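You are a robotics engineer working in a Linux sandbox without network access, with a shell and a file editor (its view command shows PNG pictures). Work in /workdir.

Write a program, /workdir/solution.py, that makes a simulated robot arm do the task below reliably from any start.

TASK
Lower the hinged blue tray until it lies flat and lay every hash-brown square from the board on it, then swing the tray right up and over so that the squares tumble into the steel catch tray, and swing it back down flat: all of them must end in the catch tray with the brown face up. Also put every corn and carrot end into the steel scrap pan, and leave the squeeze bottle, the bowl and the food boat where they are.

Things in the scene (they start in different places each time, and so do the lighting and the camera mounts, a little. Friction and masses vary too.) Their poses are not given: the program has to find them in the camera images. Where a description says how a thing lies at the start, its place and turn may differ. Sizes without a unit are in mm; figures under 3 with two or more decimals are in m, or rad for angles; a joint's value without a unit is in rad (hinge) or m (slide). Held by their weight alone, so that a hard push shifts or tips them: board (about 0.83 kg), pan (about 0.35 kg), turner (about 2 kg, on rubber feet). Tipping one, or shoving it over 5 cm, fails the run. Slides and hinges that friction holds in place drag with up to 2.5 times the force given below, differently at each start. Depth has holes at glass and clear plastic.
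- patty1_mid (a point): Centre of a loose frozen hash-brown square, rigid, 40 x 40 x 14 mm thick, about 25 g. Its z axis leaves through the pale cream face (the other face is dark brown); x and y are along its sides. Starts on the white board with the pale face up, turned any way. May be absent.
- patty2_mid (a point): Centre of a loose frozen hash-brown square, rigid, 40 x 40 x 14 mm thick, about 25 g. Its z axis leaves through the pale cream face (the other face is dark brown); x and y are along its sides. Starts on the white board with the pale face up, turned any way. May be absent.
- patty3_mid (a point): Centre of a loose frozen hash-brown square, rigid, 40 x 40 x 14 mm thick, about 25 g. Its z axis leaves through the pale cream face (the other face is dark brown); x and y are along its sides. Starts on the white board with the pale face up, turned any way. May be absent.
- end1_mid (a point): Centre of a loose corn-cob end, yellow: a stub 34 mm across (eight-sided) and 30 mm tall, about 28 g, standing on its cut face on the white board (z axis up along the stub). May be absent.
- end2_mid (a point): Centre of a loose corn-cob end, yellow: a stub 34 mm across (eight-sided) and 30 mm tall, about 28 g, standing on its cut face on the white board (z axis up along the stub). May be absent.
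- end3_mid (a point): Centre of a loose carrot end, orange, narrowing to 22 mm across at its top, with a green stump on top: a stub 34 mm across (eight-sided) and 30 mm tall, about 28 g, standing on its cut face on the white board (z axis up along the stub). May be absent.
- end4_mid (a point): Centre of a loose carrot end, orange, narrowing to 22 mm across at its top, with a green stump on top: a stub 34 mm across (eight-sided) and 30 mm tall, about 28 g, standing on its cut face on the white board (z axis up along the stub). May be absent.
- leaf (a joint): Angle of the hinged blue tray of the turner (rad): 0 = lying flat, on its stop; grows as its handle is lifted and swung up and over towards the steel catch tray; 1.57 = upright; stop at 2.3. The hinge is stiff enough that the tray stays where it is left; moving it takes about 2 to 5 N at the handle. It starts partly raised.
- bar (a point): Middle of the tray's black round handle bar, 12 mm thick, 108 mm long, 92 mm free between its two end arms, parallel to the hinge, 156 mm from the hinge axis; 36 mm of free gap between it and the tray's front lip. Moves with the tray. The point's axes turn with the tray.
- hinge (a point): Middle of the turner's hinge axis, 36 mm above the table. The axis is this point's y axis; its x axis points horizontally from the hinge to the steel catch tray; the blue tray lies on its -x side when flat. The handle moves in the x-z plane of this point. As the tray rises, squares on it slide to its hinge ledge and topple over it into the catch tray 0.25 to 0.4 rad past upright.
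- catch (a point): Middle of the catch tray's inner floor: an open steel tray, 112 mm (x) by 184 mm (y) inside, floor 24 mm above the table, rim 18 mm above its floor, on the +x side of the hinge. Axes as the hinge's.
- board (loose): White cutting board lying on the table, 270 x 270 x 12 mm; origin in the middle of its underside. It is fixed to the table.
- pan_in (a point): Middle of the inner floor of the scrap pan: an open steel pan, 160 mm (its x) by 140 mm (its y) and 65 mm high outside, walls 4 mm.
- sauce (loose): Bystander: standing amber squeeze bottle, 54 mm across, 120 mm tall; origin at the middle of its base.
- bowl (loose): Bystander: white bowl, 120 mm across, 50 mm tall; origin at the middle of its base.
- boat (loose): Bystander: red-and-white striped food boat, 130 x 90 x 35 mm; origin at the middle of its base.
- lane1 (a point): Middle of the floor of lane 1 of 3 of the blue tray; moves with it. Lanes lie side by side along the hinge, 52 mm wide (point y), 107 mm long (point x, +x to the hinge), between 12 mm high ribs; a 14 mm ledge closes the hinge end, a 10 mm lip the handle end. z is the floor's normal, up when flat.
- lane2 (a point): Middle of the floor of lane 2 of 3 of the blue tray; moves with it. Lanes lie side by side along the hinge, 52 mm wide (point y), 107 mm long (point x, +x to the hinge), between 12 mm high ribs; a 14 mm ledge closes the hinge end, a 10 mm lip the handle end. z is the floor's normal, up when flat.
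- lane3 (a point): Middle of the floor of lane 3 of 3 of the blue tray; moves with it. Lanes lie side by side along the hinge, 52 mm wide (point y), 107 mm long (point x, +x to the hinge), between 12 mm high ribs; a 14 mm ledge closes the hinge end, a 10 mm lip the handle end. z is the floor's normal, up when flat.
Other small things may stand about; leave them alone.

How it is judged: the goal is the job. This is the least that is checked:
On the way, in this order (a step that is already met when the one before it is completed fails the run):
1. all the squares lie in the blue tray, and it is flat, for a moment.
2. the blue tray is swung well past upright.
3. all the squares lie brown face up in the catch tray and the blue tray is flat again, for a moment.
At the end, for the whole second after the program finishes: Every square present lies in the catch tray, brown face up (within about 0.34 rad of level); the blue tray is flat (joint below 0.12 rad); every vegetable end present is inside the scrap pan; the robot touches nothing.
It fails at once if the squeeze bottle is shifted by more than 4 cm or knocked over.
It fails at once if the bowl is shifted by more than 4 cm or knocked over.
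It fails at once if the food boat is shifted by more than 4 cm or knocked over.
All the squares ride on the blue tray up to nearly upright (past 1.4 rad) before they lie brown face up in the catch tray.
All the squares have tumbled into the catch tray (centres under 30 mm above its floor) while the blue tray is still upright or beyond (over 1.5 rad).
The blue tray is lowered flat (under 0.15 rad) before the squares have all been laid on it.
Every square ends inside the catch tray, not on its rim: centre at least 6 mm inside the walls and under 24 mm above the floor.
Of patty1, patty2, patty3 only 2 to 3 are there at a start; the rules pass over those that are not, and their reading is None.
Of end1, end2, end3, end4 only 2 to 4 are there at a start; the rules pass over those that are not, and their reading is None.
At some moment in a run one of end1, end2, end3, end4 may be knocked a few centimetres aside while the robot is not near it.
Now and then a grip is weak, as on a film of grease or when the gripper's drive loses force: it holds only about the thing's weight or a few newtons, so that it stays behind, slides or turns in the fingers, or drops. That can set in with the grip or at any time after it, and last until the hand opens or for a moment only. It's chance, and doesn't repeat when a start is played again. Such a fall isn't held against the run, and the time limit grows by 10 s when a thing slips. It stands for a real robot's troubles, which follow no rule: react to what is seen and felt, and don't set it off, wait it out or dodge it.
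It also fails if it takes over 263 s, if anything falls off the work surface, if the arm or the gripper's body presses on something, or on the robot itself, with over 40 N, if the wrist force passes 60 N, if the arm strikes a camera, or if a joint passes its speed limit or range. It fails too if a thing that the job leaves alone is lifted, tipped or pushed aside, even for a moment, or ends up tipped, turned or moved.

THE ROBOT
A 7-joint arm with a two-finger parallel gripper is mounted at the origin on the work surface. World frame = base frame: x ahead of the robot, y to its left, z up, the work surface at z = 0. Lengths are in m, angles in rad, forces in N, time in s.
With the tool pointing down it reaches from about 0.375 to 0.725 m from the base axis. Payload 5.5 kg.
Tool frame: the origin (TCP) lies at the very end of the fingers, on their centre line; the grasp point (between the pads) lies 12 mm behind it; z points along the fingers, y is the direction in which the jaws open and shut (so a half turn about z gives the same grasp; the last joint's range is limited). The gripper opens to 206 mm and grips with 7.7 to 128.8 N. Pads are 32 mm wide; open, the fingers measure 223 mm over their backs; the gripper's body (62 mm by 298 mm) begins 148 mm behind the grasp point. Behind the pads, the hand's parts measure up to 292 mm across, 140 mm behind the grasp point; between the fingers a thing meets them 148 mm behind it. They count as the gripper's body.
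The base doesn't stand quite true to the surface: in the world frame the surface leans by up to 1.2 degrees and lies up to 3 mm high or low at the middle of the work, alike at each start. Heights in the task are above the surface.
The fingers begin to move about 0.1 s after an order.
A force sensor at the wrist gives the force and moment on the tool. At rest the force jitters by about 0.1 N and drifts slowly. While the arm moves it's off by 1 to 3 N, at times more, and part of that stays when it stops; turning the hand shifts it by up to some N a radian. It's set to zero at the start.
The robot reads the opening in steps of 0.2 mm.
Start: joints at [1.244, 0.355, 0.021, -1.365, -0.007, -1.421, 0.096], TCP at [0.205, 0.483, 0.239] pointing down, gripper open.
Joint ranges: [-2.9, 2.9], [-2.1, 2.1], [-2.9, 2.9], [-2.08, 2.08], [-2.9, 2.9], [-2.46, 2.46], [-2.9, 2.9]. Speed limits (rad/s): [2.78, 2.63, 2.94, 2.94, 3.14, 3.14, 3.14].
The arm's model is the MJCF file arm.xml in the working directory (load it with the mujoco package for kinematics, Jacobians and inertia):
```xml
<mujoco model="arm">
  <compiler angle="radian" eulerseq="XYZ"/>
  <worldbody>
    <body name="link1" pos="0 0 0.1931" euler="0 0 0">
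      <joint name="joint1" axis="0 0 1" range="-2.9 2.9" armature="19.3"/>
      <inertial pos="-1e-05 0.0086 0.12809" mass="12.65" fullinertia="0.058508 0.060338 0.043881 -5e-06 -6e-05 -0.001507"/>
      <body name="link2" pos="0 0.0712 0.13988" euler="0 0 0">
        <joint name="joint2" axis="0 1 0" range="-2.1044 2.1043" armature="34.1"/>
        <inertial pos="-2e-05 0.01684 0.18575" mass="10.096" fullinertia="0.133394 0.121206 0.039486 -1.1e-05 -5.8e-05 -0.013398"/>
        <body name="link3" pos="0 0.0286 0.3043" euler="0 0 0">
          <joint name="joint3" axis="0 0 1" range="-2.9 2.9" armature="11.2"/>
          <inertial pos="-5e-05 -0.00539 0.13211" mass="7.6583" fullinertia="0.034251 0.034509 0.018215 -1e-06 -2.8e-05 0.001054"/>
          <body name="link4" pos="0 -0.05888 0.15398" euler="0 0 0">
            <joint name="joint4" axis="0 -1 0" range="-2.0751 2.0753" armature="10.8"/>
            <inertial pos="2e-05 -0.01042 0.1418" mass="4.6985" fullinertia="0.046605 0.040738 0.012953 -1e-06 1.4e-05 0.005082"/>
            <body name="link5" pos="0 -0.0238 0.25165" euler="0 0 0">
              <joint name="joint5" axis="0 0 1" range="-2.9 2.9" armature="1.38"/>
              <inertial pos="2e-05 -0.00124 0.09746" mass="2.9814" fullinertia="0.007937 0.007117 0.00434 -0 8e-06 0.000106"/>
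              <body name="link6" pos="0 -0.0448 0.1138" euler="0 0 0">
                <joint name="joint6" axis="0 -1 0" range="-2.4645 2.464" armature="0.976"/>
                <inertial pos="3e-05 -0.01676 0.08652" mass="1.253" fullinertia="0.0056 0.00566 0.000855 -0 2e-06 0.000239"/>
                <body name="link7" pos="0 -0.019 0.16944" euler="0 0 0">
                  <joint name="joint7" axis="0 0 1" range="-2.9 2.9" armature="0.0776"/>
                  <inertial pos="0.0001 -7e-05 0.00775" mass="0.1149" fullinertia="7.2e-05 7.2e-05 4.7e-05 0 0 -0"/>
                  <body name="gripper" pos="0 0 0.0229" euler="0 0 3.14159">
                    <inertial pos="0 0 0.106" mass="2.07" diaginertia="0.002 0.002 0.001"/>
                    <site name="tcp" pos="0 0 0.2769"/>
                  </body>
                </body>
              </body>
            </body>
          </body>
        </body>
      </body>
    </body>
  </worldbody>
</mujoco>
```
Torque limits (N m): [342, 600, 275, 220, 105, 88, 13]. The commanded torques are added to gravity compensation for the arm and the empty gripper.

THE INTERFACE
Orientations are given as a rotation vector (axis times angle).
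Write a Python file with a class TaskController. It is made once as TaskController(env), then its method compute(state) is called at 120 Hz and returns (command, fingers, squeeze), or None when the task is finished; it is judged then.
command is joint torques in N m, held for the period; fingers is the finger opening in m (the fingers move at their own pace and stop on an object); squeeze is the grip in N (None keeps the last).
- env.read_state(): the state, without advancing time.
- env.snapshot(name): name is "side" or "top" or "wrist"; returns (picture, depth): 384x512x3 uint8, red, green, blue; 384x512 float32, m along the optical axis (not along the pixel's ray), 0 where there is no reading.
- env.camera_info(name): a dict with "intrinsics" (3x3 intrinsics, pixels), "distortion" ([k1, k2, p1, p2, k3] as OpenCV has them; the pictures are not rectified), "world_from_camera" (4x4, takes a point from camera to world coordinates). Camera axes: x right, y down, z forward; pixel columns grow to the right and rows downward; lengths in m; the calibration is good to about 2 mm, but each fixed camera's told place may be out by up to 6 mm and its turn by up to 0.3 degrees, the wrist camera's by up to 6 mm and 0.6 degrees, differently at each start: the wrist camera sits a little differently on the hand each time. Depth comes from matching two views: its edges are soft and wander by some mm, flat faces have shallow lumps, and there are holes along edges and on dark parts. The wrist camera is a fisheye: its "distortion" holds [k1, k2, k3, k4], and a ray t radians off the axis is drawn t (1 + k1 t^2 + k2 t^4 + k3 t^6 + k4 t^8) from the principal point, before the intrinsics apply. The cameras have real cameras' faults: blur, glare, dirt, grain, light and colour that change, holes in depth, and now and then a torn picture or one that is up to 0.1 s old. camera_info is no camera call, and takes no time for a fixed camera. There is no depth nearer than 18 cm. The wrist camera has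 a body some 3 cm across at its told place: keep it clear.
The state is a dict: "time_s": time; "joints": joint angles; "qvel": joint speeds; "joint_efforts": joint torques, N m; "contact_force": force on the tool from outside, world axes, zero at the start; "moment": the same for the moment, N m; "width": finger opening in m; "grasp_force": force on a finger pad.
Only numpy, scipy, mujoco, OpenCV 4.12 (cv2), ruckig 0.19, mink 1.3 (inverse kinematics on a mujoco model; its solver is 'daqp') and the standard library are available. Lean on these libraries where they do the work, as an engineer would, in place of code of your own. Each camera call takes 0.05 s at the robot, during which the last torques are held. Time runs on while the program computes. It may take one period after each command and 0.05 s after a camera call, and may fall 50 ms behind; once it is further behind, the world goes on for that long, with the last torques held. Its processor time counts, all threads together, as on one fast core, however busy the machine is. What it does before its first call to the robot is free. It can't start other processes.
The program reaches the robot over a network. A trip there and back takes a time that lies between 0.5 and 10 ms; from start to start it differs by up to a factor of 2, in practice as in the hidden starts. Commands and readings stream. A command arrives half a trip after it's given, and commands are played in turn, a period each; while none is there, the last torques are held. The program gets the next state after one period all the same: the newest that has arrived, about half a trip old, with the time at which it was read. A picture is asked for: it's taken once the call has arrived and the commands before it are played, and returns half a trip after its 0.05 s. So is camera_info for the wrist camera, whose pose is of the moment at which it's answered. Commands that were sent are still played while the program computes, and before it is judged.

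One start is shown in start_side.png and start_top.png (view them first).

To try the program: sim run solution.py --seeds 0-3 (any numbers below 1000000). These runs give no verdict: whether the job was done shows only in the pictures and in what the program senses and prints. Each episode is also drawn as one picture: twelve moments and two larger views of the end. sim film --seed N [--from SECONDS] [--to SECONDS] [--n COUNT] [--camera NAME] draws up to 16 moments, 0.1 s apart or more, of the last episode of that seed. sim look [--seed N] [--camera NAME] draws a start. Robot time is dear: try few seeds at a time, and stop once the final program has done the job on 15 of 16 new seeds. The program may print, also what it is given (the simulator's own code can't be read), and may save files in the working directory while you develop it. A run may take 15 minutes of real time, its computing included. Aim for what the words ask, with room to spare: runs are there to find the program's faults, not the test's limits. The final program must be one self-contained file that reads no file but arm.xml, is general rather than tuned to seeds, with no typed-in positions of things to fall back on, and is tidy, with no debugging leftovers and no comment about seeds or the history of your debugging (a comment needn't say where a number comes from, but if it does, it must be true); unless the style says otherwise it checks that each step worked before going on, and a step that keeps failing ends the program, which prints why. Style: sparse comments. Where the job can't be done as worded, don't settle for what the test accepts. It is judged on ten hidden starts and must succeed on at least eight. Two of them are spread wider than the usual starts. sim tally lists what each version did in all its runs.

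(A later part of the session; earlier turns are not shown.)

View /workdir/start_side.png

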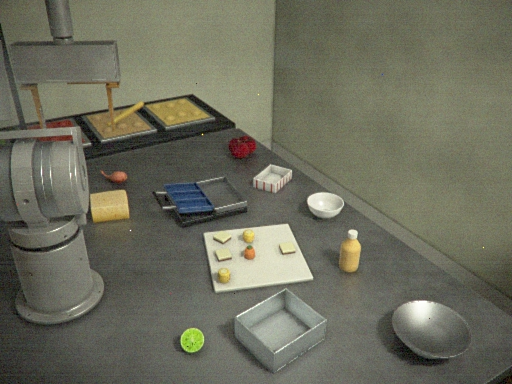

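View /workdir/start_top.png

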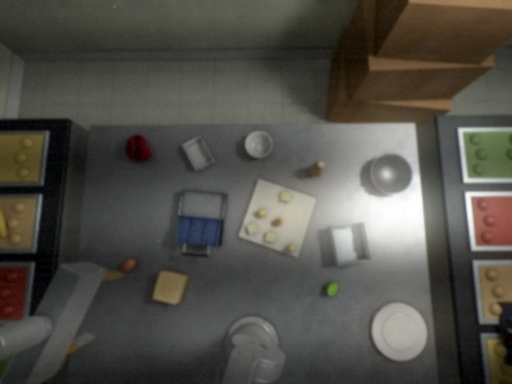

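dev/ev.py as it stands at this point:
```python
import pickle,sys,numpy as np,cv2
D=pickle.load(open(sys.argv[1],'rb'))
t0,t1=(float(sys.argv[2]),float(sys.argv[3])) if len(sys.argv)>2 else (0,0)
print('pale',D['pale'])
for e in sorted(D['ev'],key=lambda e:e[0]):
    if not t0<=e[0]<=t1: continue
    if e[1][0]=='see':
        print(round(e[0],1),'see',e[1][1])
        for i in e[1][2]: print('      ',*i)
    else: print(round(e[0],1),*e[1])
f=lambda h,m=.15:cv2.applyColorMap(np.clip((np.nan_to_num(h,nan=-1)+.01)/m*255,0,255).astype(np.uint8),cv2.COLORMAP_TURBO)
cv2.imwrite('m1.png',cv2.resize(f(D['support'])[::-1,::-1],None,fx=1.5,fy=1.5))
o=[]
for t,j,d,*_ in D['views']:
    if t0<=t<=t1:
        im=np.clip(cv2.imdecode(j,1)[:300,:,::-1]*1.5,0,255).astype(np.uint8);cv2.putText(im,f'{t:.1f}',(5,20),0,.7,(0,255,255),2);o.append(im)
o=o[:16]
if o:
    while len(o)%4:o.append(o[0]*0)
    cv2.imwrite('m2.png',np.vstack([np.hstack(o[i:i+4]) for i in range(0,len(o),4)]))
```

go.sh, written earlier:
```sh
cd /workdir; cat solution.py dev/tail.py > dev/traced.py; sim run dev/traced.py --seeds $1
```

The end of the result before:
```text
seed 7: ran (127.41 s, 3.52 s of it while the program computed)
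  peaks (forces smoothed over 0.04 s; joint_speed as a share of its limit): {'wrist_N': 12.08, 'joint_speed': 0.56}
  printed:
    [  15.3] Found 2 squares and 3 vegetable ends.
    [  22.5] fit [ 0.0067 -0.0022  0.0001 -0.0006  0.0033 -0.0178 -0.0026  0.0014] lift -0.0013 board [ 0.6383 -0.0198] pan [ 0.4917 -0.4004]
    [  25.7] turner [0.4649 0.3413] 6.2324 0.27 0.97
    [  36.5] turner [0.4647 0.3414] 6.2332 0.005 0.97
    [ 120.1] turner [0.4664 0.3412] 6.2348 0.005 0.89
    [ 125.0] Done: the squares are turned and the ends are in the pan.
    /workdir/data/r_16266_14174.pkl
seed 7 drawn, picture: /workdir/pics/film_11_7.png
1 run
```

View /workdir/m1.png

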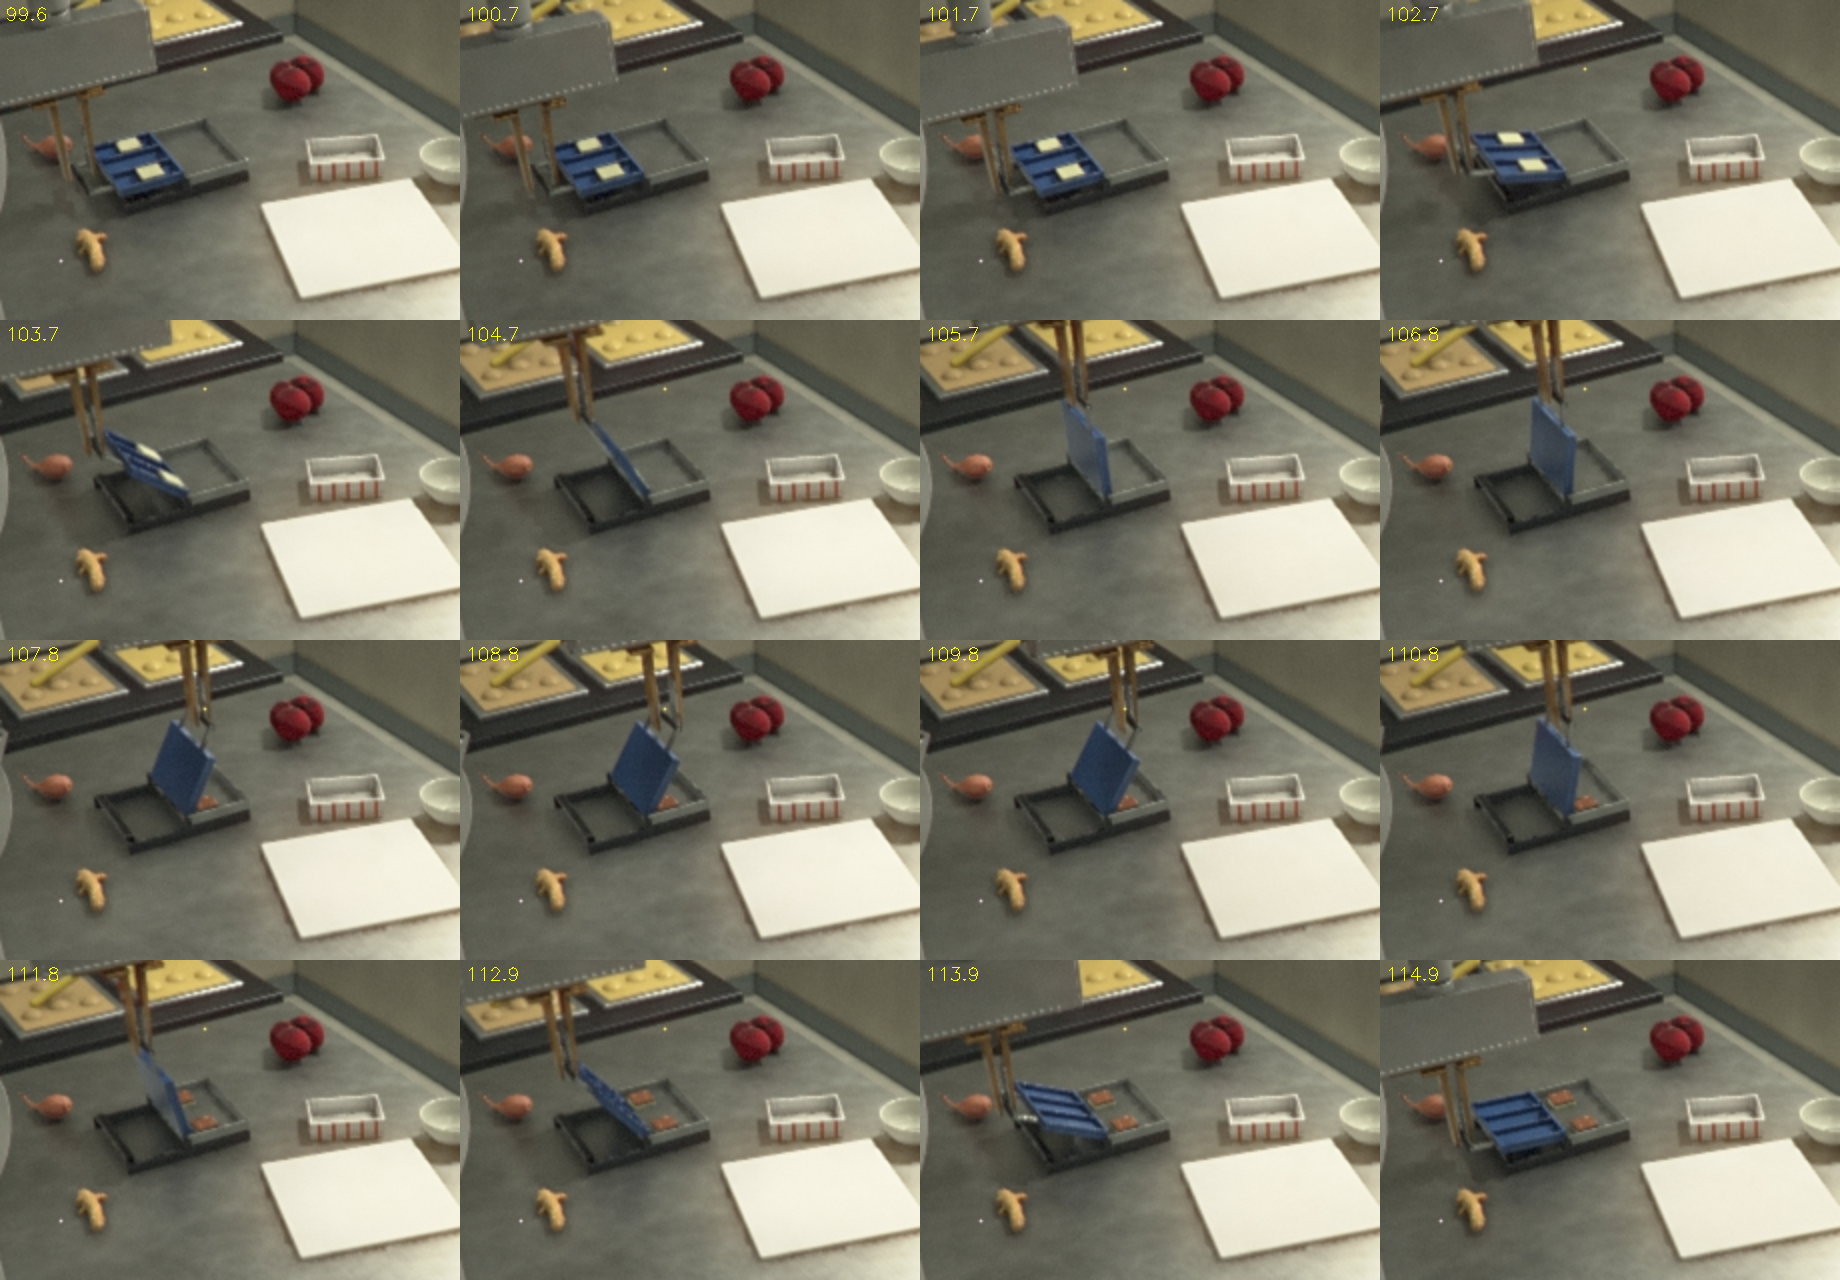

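```bash
cd /workdir; python - <<'E'
import pickle,glob,cv2,numpy as np
D=pickle.load(open(glob.glob('data/r_16266*')[0],'rb'));L=D['log']
I=[(t,cv2.resize(cv2.imdecode(p,0),None,fx=8,fy=8,interpolation=cv2.INTER_CUBIC)) for t,p in D['side']]
def tr(im,x,y):
    T=I[0][1][(y-6)*8:(y+6)*8,(x-7)*8:(x+7)*8];r=cv2.matchTemplate(im[(y-12)*8:(y+12)*8,(x-13)*8:(x+13)*8],T,cv2.TM_CCOEFF_NORMED);return (np.array(cv2.minMaxLoc(r)[3])-48)/8*2.9
for t,im in I[6:]:
    r=L[np.argmin(abs(L[:,0]-t))];print(round(t,1),tr(im,122,88).round(1),tr(im,64,106).round(1),r[8:11].round(1),round(r[11]*1e3,1))
E
bash dev/go.sh 8-11
```

```text
100.7 [ 0.  -0.4] [-9.4  2.2] [-0.4 -0.1 -0.2] 34.0
101.2 [ 0.  -0.4] [-8.7  1.8] [-0.1 -0.4  0.2] 34.0
101.7 [ 0.  -0.4] [-9.1  2.2] [0.7 0.7 0.1] 11.5
102.2 [0. 0.] [-11.6   2.5] [-0.7  1.1 -7.5] 11.5
102.7 [ 0.7 -0.4] [-6.2  1.4] [-3.3  1.1 -5.4] 11.5
103.2 [ 1.1 -0.4] [0.4 0.4] [-3.1  1.7 -5.2] 11.6
103.7 [ 1.8 -0.7] [1.4 0. ] [-8.   0.6 -1.5] 11.6
104.2 [ 1.8 -0.7] [ 1.8 -0.4] [-8.3  2.5  2.1] 11.8
104.7 [ 1.8 -0.7] [2.5 0.4] [-8.9  1.4  6.5] 11.8
105.2 [ 1.8 -0.7] [2.5 0.7] [-5.   0.4  6.7] 11.8
105.7 [ 1.8 -0.7] [3.3 1.4] [-4.5  0.3  4.3] 11.8
106.2 [ 1.8 -0.7] [2.5 1.1] [-3.9  1.1  5.3] 11.8
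106.8 [ 1.8 -0.7] [2.9 1.1] [-3.6  1.2  4.2] 11.8
107.3 [ 1.8 -0.7] [2.5 0.7] [-2.3  1.   3.3] 11.8
107.8 [ 1.8 -0.7] [2.9 0.7] [-2.3 -1.3  3.5] 11.8
108.3 [ 1.8 -0.7] [2.9 1.4] [-1.8 -2.6  3.3] 11.8
108.8 [ 1.8 -0.7] [2.5 1.1] [-0.4 -0.2 -0.2] 30.0
109.3 [ 1.8 -0.7] [2.2 1.1] [-0.2 -0.3 -0.2] 30.0
109.8 [ 1.8 -0.7] [2.9 1.1] [0.5 0.7 5.7] 11.6
110.3 [ 1.4 -0.4] [1.1 1.1] [ 5.1 -5.1 -1.2] 11.8
110.8 [ 1.4 -0.4] [1.4 1.4] [ 6.7 -2.5  4.4] 11.8
111.3 [ 1.4 -0.4] [1.8 1.4] [5.2 1.3 4. ] 11.8
111.8 [ 1.4 -0.4] [1.1 1.1] [3.3 0.3 2.5] 11.8
112.3 [ 1.4 -0.7] [1.4 1.1] [2.1 0.2 2.5] 11.8
112.9 [ 1.4 -0.7] [0.7 0.4] [ 2.5 -0.7  2.9] 11.8
113.4 [ 1.4 -0.7] [1.4 0. ] [ 2.8 -1.7  0.7] 11.6
113.9 [ 1.4 -0.7] [0.4 0. ] [ 3.6 -2.4  2.4] 11.6
114.4 [ 1.4 -0.7] [-7.2  2.2] [ 2.9 -2.4  2.8] 11.5
114.9 [ 1.4 -0.7] [-6.9  2.2] [ 1.1 -0.6  2.5] 11.5
115.4 [ 1.4 -0.7] [-6.9  1.4] [ 1.6 -1.2  3.4] 11.5
115.9 [ 1.4 -0.7] [-5.8  1.4] [ 2.3 -2.4  3.4] 11.5
116.4 [ 1.1 -0.4] [-6.2  1.1] [-0.  -0.2 -0.3] 29.5
seed 8: ran (138.32 s, 3.62 s of it while the program computed)
  peaks (forces smoothed over 0.04 s; joint_speed as a share of its limit): {'wrist_N': 14.55, 'joint_speed': 0.6}
  printed:
    [  14.9] Found 3 squares and 3 vegetable ends.
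    [  22.3] fit [ 0.0021 -0.0053  0.0028  0.0012  0.0038 -0.0177 -0.0023  0.0027] lift -0.0023 board [ 0.5467 -0.1238] pan [ 0.4584 -0.4237]
    [  26.1] turner [0.54   0.3635] 6.2146 0.236 0.96
    [  37.0] turner [0.5397 0.3636] 6.2119 0.003 0.96
    [ 130.9] turner [0.5442 0.3623] 6.2148 0.003 0.85
    [ 135.8] Done: the squares are turned and the ends are in the pan.
    /workdir/data/r_16596_20547.pkl
seed 9: ran (109.58 s, 2.98 s of it while the program computed)
  peaks (forces smoothed over 0.04 s; joint_speed as a share of its limit): {'wrist_N': 8.79, 'joint_speed': 0.58}
  printed:
    [  14.9] Found 2 squares and 2 vegetable ends.
    [  22.6] fit [-0.0057 -0.0044  0.0129  0.0005 -0.0004 -0.0178 -0.0022  0.0053] lift -0.0049 board [ 0.5835 -0.0129] pan [ 0.5365 -0.2867]
    [  25.9] turner [0.5036 0.2898] 6.1681 0.151 0.96
    [  36.5] turner [0.5032 0.2896] 6.168 0.002 0.97
    [ 103.0] turner [0.5027 0.2897] 6.1618 0.001 0.89
    [ 107.1] Done: the squares are turned and the ends are in the pan.
    /workdir/data/r_16553_20549.pkl
seed 10: ran (139.38 s, 2.95 s of it while the program computed)
  peaks (forces smoothed over 0.04 s; joint_speed as a share of its limit): {'wrist_N': 10.45, 'joint_speed': 0.65}
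  printed:
    [  14.6] Found 3 squares and 3 vegetable ends.
    [  20.9] fit [ 0.0006  0.0043  0.004   0.0031  0.0045 -0.0179 -0.0024 -0.0031] lift 0.0033 board [ 0.5184 -0.1405] pan [ 0.4202 -0.448 ]
    [  25.0] turner [0.455  0.3053] 6.243 0.414 0.96
    [  35.9] turner [0.4547 0.305 ] 6.2416 0.006 0.97
    [ 132.2] turner [0.4538 0.3052] 6.2462 0.006 0.84
    [ 136.9] Done: the squares are turned and the ends are in the pan.
    /workdir/data/r_16628_20553.pkl
seed 11: ran (115.29 s, 3.33 s of it while the program computed)
  peaks (forces smoothed over 0.04 s; joint_speed as a share of its limit): {'wrist_N': 14.05, 'joint_speed': 0.56}
  printed:
    [  15.0] Found 2 squares and 2 vegetable ends.
    [  22.9] fit [ 0.0026 -0.0084 -0.      0.0041  0.0007 -0.0178 -0.0026 -0.0024] lift 0.0026 board [ 0.5879 -0.0769] pan [ 0.3946 -0.3973]
    [  26.1] turner [0.568  0.2136] 6.2853 0.451 0.96
    [  37.2] turner [0.5684 0.2134] 6.286 0.006 0.96
    [ 108.4] turner [0.569  0.2131] 6.2858 0.005 0.88
    [ 112.8] Done: the squares are turned and the ends are in the pan.
    /workdir/data/r_16535_20552.pkl
seed 8 drawn, picture: /workdir/pics/film_15_8.png
seed 9 drawn, picture: /workdir/pics/film_15_9.png
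seed 10 drawn, picture: /workdir/pics/film_15_10.png
seed 11 drawn, picture: /workdir/pics/film_15_11.png
4 run
```

```bash
cd /workdir; cat > dev/fault.py <<'E'

_T2=TaskController
class TaskController(_T2):
    def __init__(s,env):
        super().__init__(env); s.n={END:0,SQUARE:0}; s.drop=None; s.until=0; s.barat=None; s.nsw=0; s.lie=LIE
    def transfer(s,kind,item,height,targets,*a):
        k=(kind.name[0],s.n[kind]); s.n[kind]+=1
        s.drop=(targets[0],DROPS[k]) if k in DROPS else None
        r=yield from super().transfer(kind,item,height,targets,*a); s.drop=None; return r
    def swing(s,over):
        s.barat=BAR.get(s.nsw); s.nsw+=1
        return (yield from super().swing(over))
    def turned(s,sq):
        if s.lie and s.nsw==2 and s.hinge.local(sq.xy)[1]>.03: return False
        return super().turned(sq)
    def compute(s,st):
        r=super().compute(st); a=s.arm; t=st['time_s']
        if r is None: return r
        if s.drop and a.opening==0 and a.pose[2]>.05 and np.linalg.norm(a.pose[:2]-s.drop[0])<s.drop[1]:
            s.drop=None; s.until=t+.3; print('INJECT drop at',a.pose)
        if s.barat and a.opening==0 and a.pose[2]>s.barat:
            s.barat=None; s.until=t+.6; print('INJECT bar',a.pose)
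        return (r[0],0.06 if not s.swinging else .03,r[2]) if t<s.until else r
E
mk(){ (cat solution.py dev/tail.py; echo "$2"; cat dev/fault.py) > dev/f$1.py; }
mk 1 "DROPS={('v',0):.2,('v',2):.11,('s',0):.17,('s',2):.04};BAR={};LIE=False"
mk 2 "DROPS={('v',0):.08,('s',0):.075,('s',2):.02};BAR={1:.075};LIE=False"
mk 3 "DROPS={};BAR={};LIE=True"
sim run dev/f1.py --seeds 9; sim run dev/f2.py --seeds 11; sim run dev/f3.py --seeds 6
```

```text
seed 9: ran (132.21 s, 2.68 s of it while the program computed)
  peaks (forces smoothed over 0.04 s; joint_speed as a share of its limit): {'wrist_N': 8.9, 'joint_speed': 0.59}
  printed:
    [  15.1] Found 2 squares and 2 vegetable ends.
    [  22.1] fit [-0.0058 -0.0031  0.007   0.0007 -0.0005 -0.0179 -0.0024  0.0052] lift -0.0049 board [ 0.5808 -0.0137] pan [ 0.5371 -0.2856]
    [  25.5] turner [0.5034 0.2899] 6.1703 0.151 0.96
    [  36.1] turner [0.5033 0.29  ] 6.171 0.001 0.97
    [  42.6] INJECT drop at [ 0.5691 -0.0567  0.0827  1.56  ]
    [  43.7] Lost hold of a vegetable end; looking for it.
    [  63.5] INJECT drop at [ 0.5143 -0.2056  0.082   1.6077]
    [  64.2] Lost hold of a vegetable end; looking for it.
    [  75.8] INJECT drop at [0.5812 0.1375 0.068  1.3055]
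    [  76.6] Lost hold of a square; looking for it.
    [  93.0] Lost hold of a square; looking for it.
    [ 125.5] turner [0.5028 0.2902] 6.1711 0.002 0.89
    [ 129.6] Done: the squares are turned and the ends are in the pan.
    /workdir/data/r_16996_8989.pkl
seed 9 drawn, picture: /workdir/pics/film_16_9.png
1 run
seed 11: ran (120.77 s, 3.03 s of it while the program computed)
  peaks (forces smoothed over 0.04 s; joint_speed as a share of its limit): {'wrist_N': 12.79, 'joint_speed': 0.56}
  printed:
    [  14.5] Found 2 squares and 2 vegetable ends.
    [  22.6] fit [ 0.0026 -0.0084 -0.0002  0.0041  0.0006 -0.0178 -0.0026 -0.0024] lift 0.0026 board [ 0.588  -0.0769] pan [ 0.3946 -0.3973]
    [  25.7] turner [0.5681 0.2132] 6.282 0.45 0.95
    [  36.9] turner [0.5685 0.2135] 6.2848 0.005 0.97
    [  44.2] INJECT drop at [ 0.4117 -0.3623  0.0826  1.4337]
    [  45.2] Lost hold of a vegetable end; looking for it.
    [  69.1] INJECT drop at [0.5517 0.091  0.1112 1.5683]
    [  70.0] Lost hold of a square; looking for it.
    [  89.5] INJECT bar [0.4229 0.2139 0.0755 1.5724]
    [  93.9] turner [0.5692 0.2127] 6.2893 0.415 0.87
    [  93.9] The tray stands at 0.42 rad; gripping it again.
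    [ 113.9] turner [0.5694 0.2121] 6.2908 0.005 0.88
    [ 118.2] Done: the squares are turned and the ends are in the pan.
    /workdir/data/r_17269_14696.pkl
seed 11 drawn, picture: /workdir/pics/film_17_11.png
1 run
seed 6: ran (173.32 s, 3.42 s of it while the program computed)
  peaks (forces smoothed over 0.04 s; joint_speed as a share of its limit): {'wrist_N': 13.57, 'joint_speed': 0.6}
  printed:
    [  14.8] Found 2 squares and 2 vegetable ends.
    [  22.4] fit [ 0.0036  0.0023  0.0052 -0.0001 -0.0011 -0.0178 -0.0025  0.0046] lift -0.0044 board [ 0.5774 -0.106 ] pan [ 0.5416 -0.3675]
    [  26.2] turner [0.4983 0.2526] 0.0825 0.158 0.96
    [  36.9] turner [0.4981 0.253 ] 0.0803 0.005 0.97
    [ 106.5] turner [0.4983 0.2526] 0.0777 0.005 0.88
    [ 106.5] Not every square lies brown face up in the catch tray; trying again.
    [ 136.6] turner [0.4976 0.252 ] 0.0772 0.005 0.89
    [ 136.6] Not every square lies brown face up in the catch tray; trying again.
    [ 166.6] turner [0.4977 0.2516] 0.0752 0.004 0.9
    [ 170.8] Done: the squares are turned and the ends are in the pan.
    /workdir/data/r_17497_19650.pkl
seed 6 drawn, picture: /workdir/pics/film_18_6.png
1 run
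```

```bash
cd /workdir; python dev/ev.py data/r_16996* 42 100 | cut -c1-150; cp m2.png m3.png; python dev/ev.py data/r_17269* 44 86| cut -c1-150
```

View /workdir/m3.png

View /workdir/m1.png

View /workdir/m2.png

```text
pale [140. 133. 111.]
42.6 INJECT drop at [ 0.56914761 -0.0566691   0.08273293  1.56002441]
43.7 Lost hold of a vegetable end; looking for it.
44.9 see vegetable end
46.0 see vegetable end
       [ 0.6199 -0.123 ] -0.37 0.012 0.0433 [157.  136.5  80. ] False False 235 [ 0.1621 -0.3973]
47.0 see vegetable end
       [0.5333 0.0078] -0.65 0.012 0.044 [132. 110.  93.] False True 138 [ 0.0614 -0.2771]
       [ 0.6201 -0.1222] -0.37 0.012 0.0433 [160. 142.  80.] False False 237 [ 0.1623 -0.3965]
47.0 transfer vegetable end [ 0.62014346 -0.12224473] [ 0.56835047 -0.25633383] 56.0667
57.1 see vegetable end
       [0.5322 0.0084] 0.01 0.012 0.0423 [112.  95.  73.] False False 165 [ 0.0602 -0.2766]
58.0 see vegetable end
       [0.5311 0.0091] 0.31 0.012 0.0431 [113.  89.  67.] False False 159 [ 0.0591 -0.2759]
58.0 transfer vegetable end [0.53113208 0.00914465] None 64.475
63.5 INJECT drop at [ 0.51434756 -0.20558749  0.08197234  1.60774011]
64.2 Lost hold of a vegetable end; looking for it.
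65.4 see vegetable end
       [ 0.5101 -0.2665] -0.27 0.004 0.0362 [132. 101.  75.] False False 152 [ 0.0691 -0.5522]
       [ 0.5688 -0.2566] 0.1 0.004 0.0352 [164. 147.  86.] False False 229 [ 0.1263 -0.5358]
66.3 see vegetable end
       [ 0.5102 -0.2679] -0.26 0.004 0.0352 [119.  94.  69.] False False 153 [ 0.0693 -0.5536]
       [ 0.569  -0.2573] 0.12 0.004 0.0356 [157. 136.  79.] False False 227 [ 0.1266 -0.5365]
67.3 see vegetable end
       [ 0.5096 -0.2669] -0.25 0.004 0.0356 [127. 101.  74.] False False 155 [ 0.0686 -0.5526]
       [ 0.5688 -0.2569] 0.08 0.004 0.0353 [163. 145.  85.] False False 227 [ 0.1263 -0.536 ]
68.8 see vegetable end
70.5 see square
71.9 see square
       [0.6418 0.0911] -0.33 0.012 0.0252 [157. 151. 127.] True False 416 [ 0.1599 -0.1821]
       [0.655  0.0064] 0.68 0.012 0.0252 [154. 147. 123.] True False 437 [ 0.1824 -0.2648]
71.9 transfer square [0.64177885 0.09114423] None 77.0333
75.8 INJECT drop at [0.58121337 0.1374792  0.068      1.30550212]
76.6 Lost hold of a square; looking for it.
77.8 see square
78.8 see square
       [0.5193 0.1424] 0.46 0.0 0.0134 [164. 159. 136.] True False 383 [ 0.0325 -0.1449]
79.8 see square
       [0.52   0.1414] 0.51 0.0 0.0132 [165. 160. 137.] True False 409 [ 0.0332 -0.1458]
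       [0.6534 0.0063] 0.66 0.012 0.0252 [162. 157. 133.] True False 433 [ 0.1809 -0.265 ]
79.8 transfer square [0.51998533 0.14135452] [0.44733637 0.23990038] 86.8333
87.6 see square
       [0.4474 0.2388] -0.1 0.036 0.0496 [134. 127. 106.] True False 426 [-0.0499 -0.0571]
89.2 see square
       [0.6547 0.0075] 0.7 0.012 0.0252 [154.5 147.  124. ] True False 416 [ 0.1821 -0.2637]
89.2 transfer square [0.65474519 0.00754808] None 93.4333
93.0 Lost hold of a square; looking for it.
94.7 see square
       [0.4471 0.2384] -0.1 0.036 0.0497 [136. 129. 108.] True False 436 [-0.0501 -0.0575]
96.2 see square
       [0.6552 0.0082] 0.67 0.012 0.0252 [154. 147. 123.] True False 412 [ 0.1825 -0.2629]
96.2 transfer square [0.65516505 0.00824272] [0.45987354 0.35119647] 104.1667
pale [ 99.  100.5  81. ]
44.2 INJECT drop at [ 0.41172486 -0.36231112  0.08260343  1.43366435]
45.2 Lost hold of a vegetable end; looking for it.
46.6 see vegetable end
       [ 0.3374 -0.4148] -0.3 0.004 0.0365 [78. 71. 35.] False False 172 [-0.2322 -0.6279]
47.5 see vegetable end
       [ 0.3377 -0.4145] -0.16 0.004 0.0369 [75. 67. 34.] False False 187 [-0.2319 -0.6276]
49.0 see vegetable end
       [ 0.5614 -0.1675] -0.25 0.012 0.0444 [82.5 60.  39. ] False False 157 [-0.0078 -0.3809]
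49.9 see vegetable end
       [ 0.5625 -0.1677] 0.17 0.012 0.0442 [82. 60. 38.] False False 152 [-0.0066 -0.3812]
49.9 transfer vegetable end [ 0.5625     -0.16772368] [ 0.4316268  -0.37584479] 59.025
59.9 see vegetable end
       [ 0.3373 -0.4144] -0.27 0.004 0.0366 [77. 70. 36.] False False 180 [-0.2322 -0.6276]
       [ 0.4322 -0.3748] -0.13 0.004 0.0368 [66. 50. 33.] False False 163 [-0.1373 -0.5881]
61.6 see vegetable end
63.2 see square
64.6 see square
       [ 0.4843 -0.0731] 0.27 0.012 0.0262 [108. 109.  89.] True False 398 [-0.0847 -0.2865]
       [ 0.6005 -0.007 ] -0.01 0.012 0.0263 [99. 99. 80.] True False 427 [ 0.0316 -0.2206]
64.6 transfer square [ 0.60052459 -0.00702576] None 70.3583
69.1 INJECT drop at [0.55168444 0.09103972 0.11123025 1.56831894]
70.0 Lost hold of a square; looking for it.
71.5 see square
       [0.5276 0.1575] -0.12 0.036 0.0506 [160. 161. 135.] True False 444 [-0.0411 -0.0559]
72.4 see square
       [0.5276 0.158 ] -0.19 0.036 0.0507 [139. 140. 114.] True False 441 [-0.041  -0.0554]
73.9 see square
       [ 0.487  -0.0744] 0.22 0.012 0.0264 [ 99. 100.  81.] True False 424 [-0.082  -0.2877]
73.9 transfer square [ 0.48696698 -0.07436321] [0.51844787 0.26941722] 82.8167
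84.3 see square
       [0.518  0.2709] 0.03 0.036 0.0507 [164. 165. 141.] True False 443 [-0.0505  0.0575]
       [0.5274 0.1575] -0.19 0.036 0.0507 [162. 163. 138.] True False 435 [-0.0412 -0.0559]
84.3 swing True False 90.95 [0.56853686 0.21349681] 6.284775501253455
```

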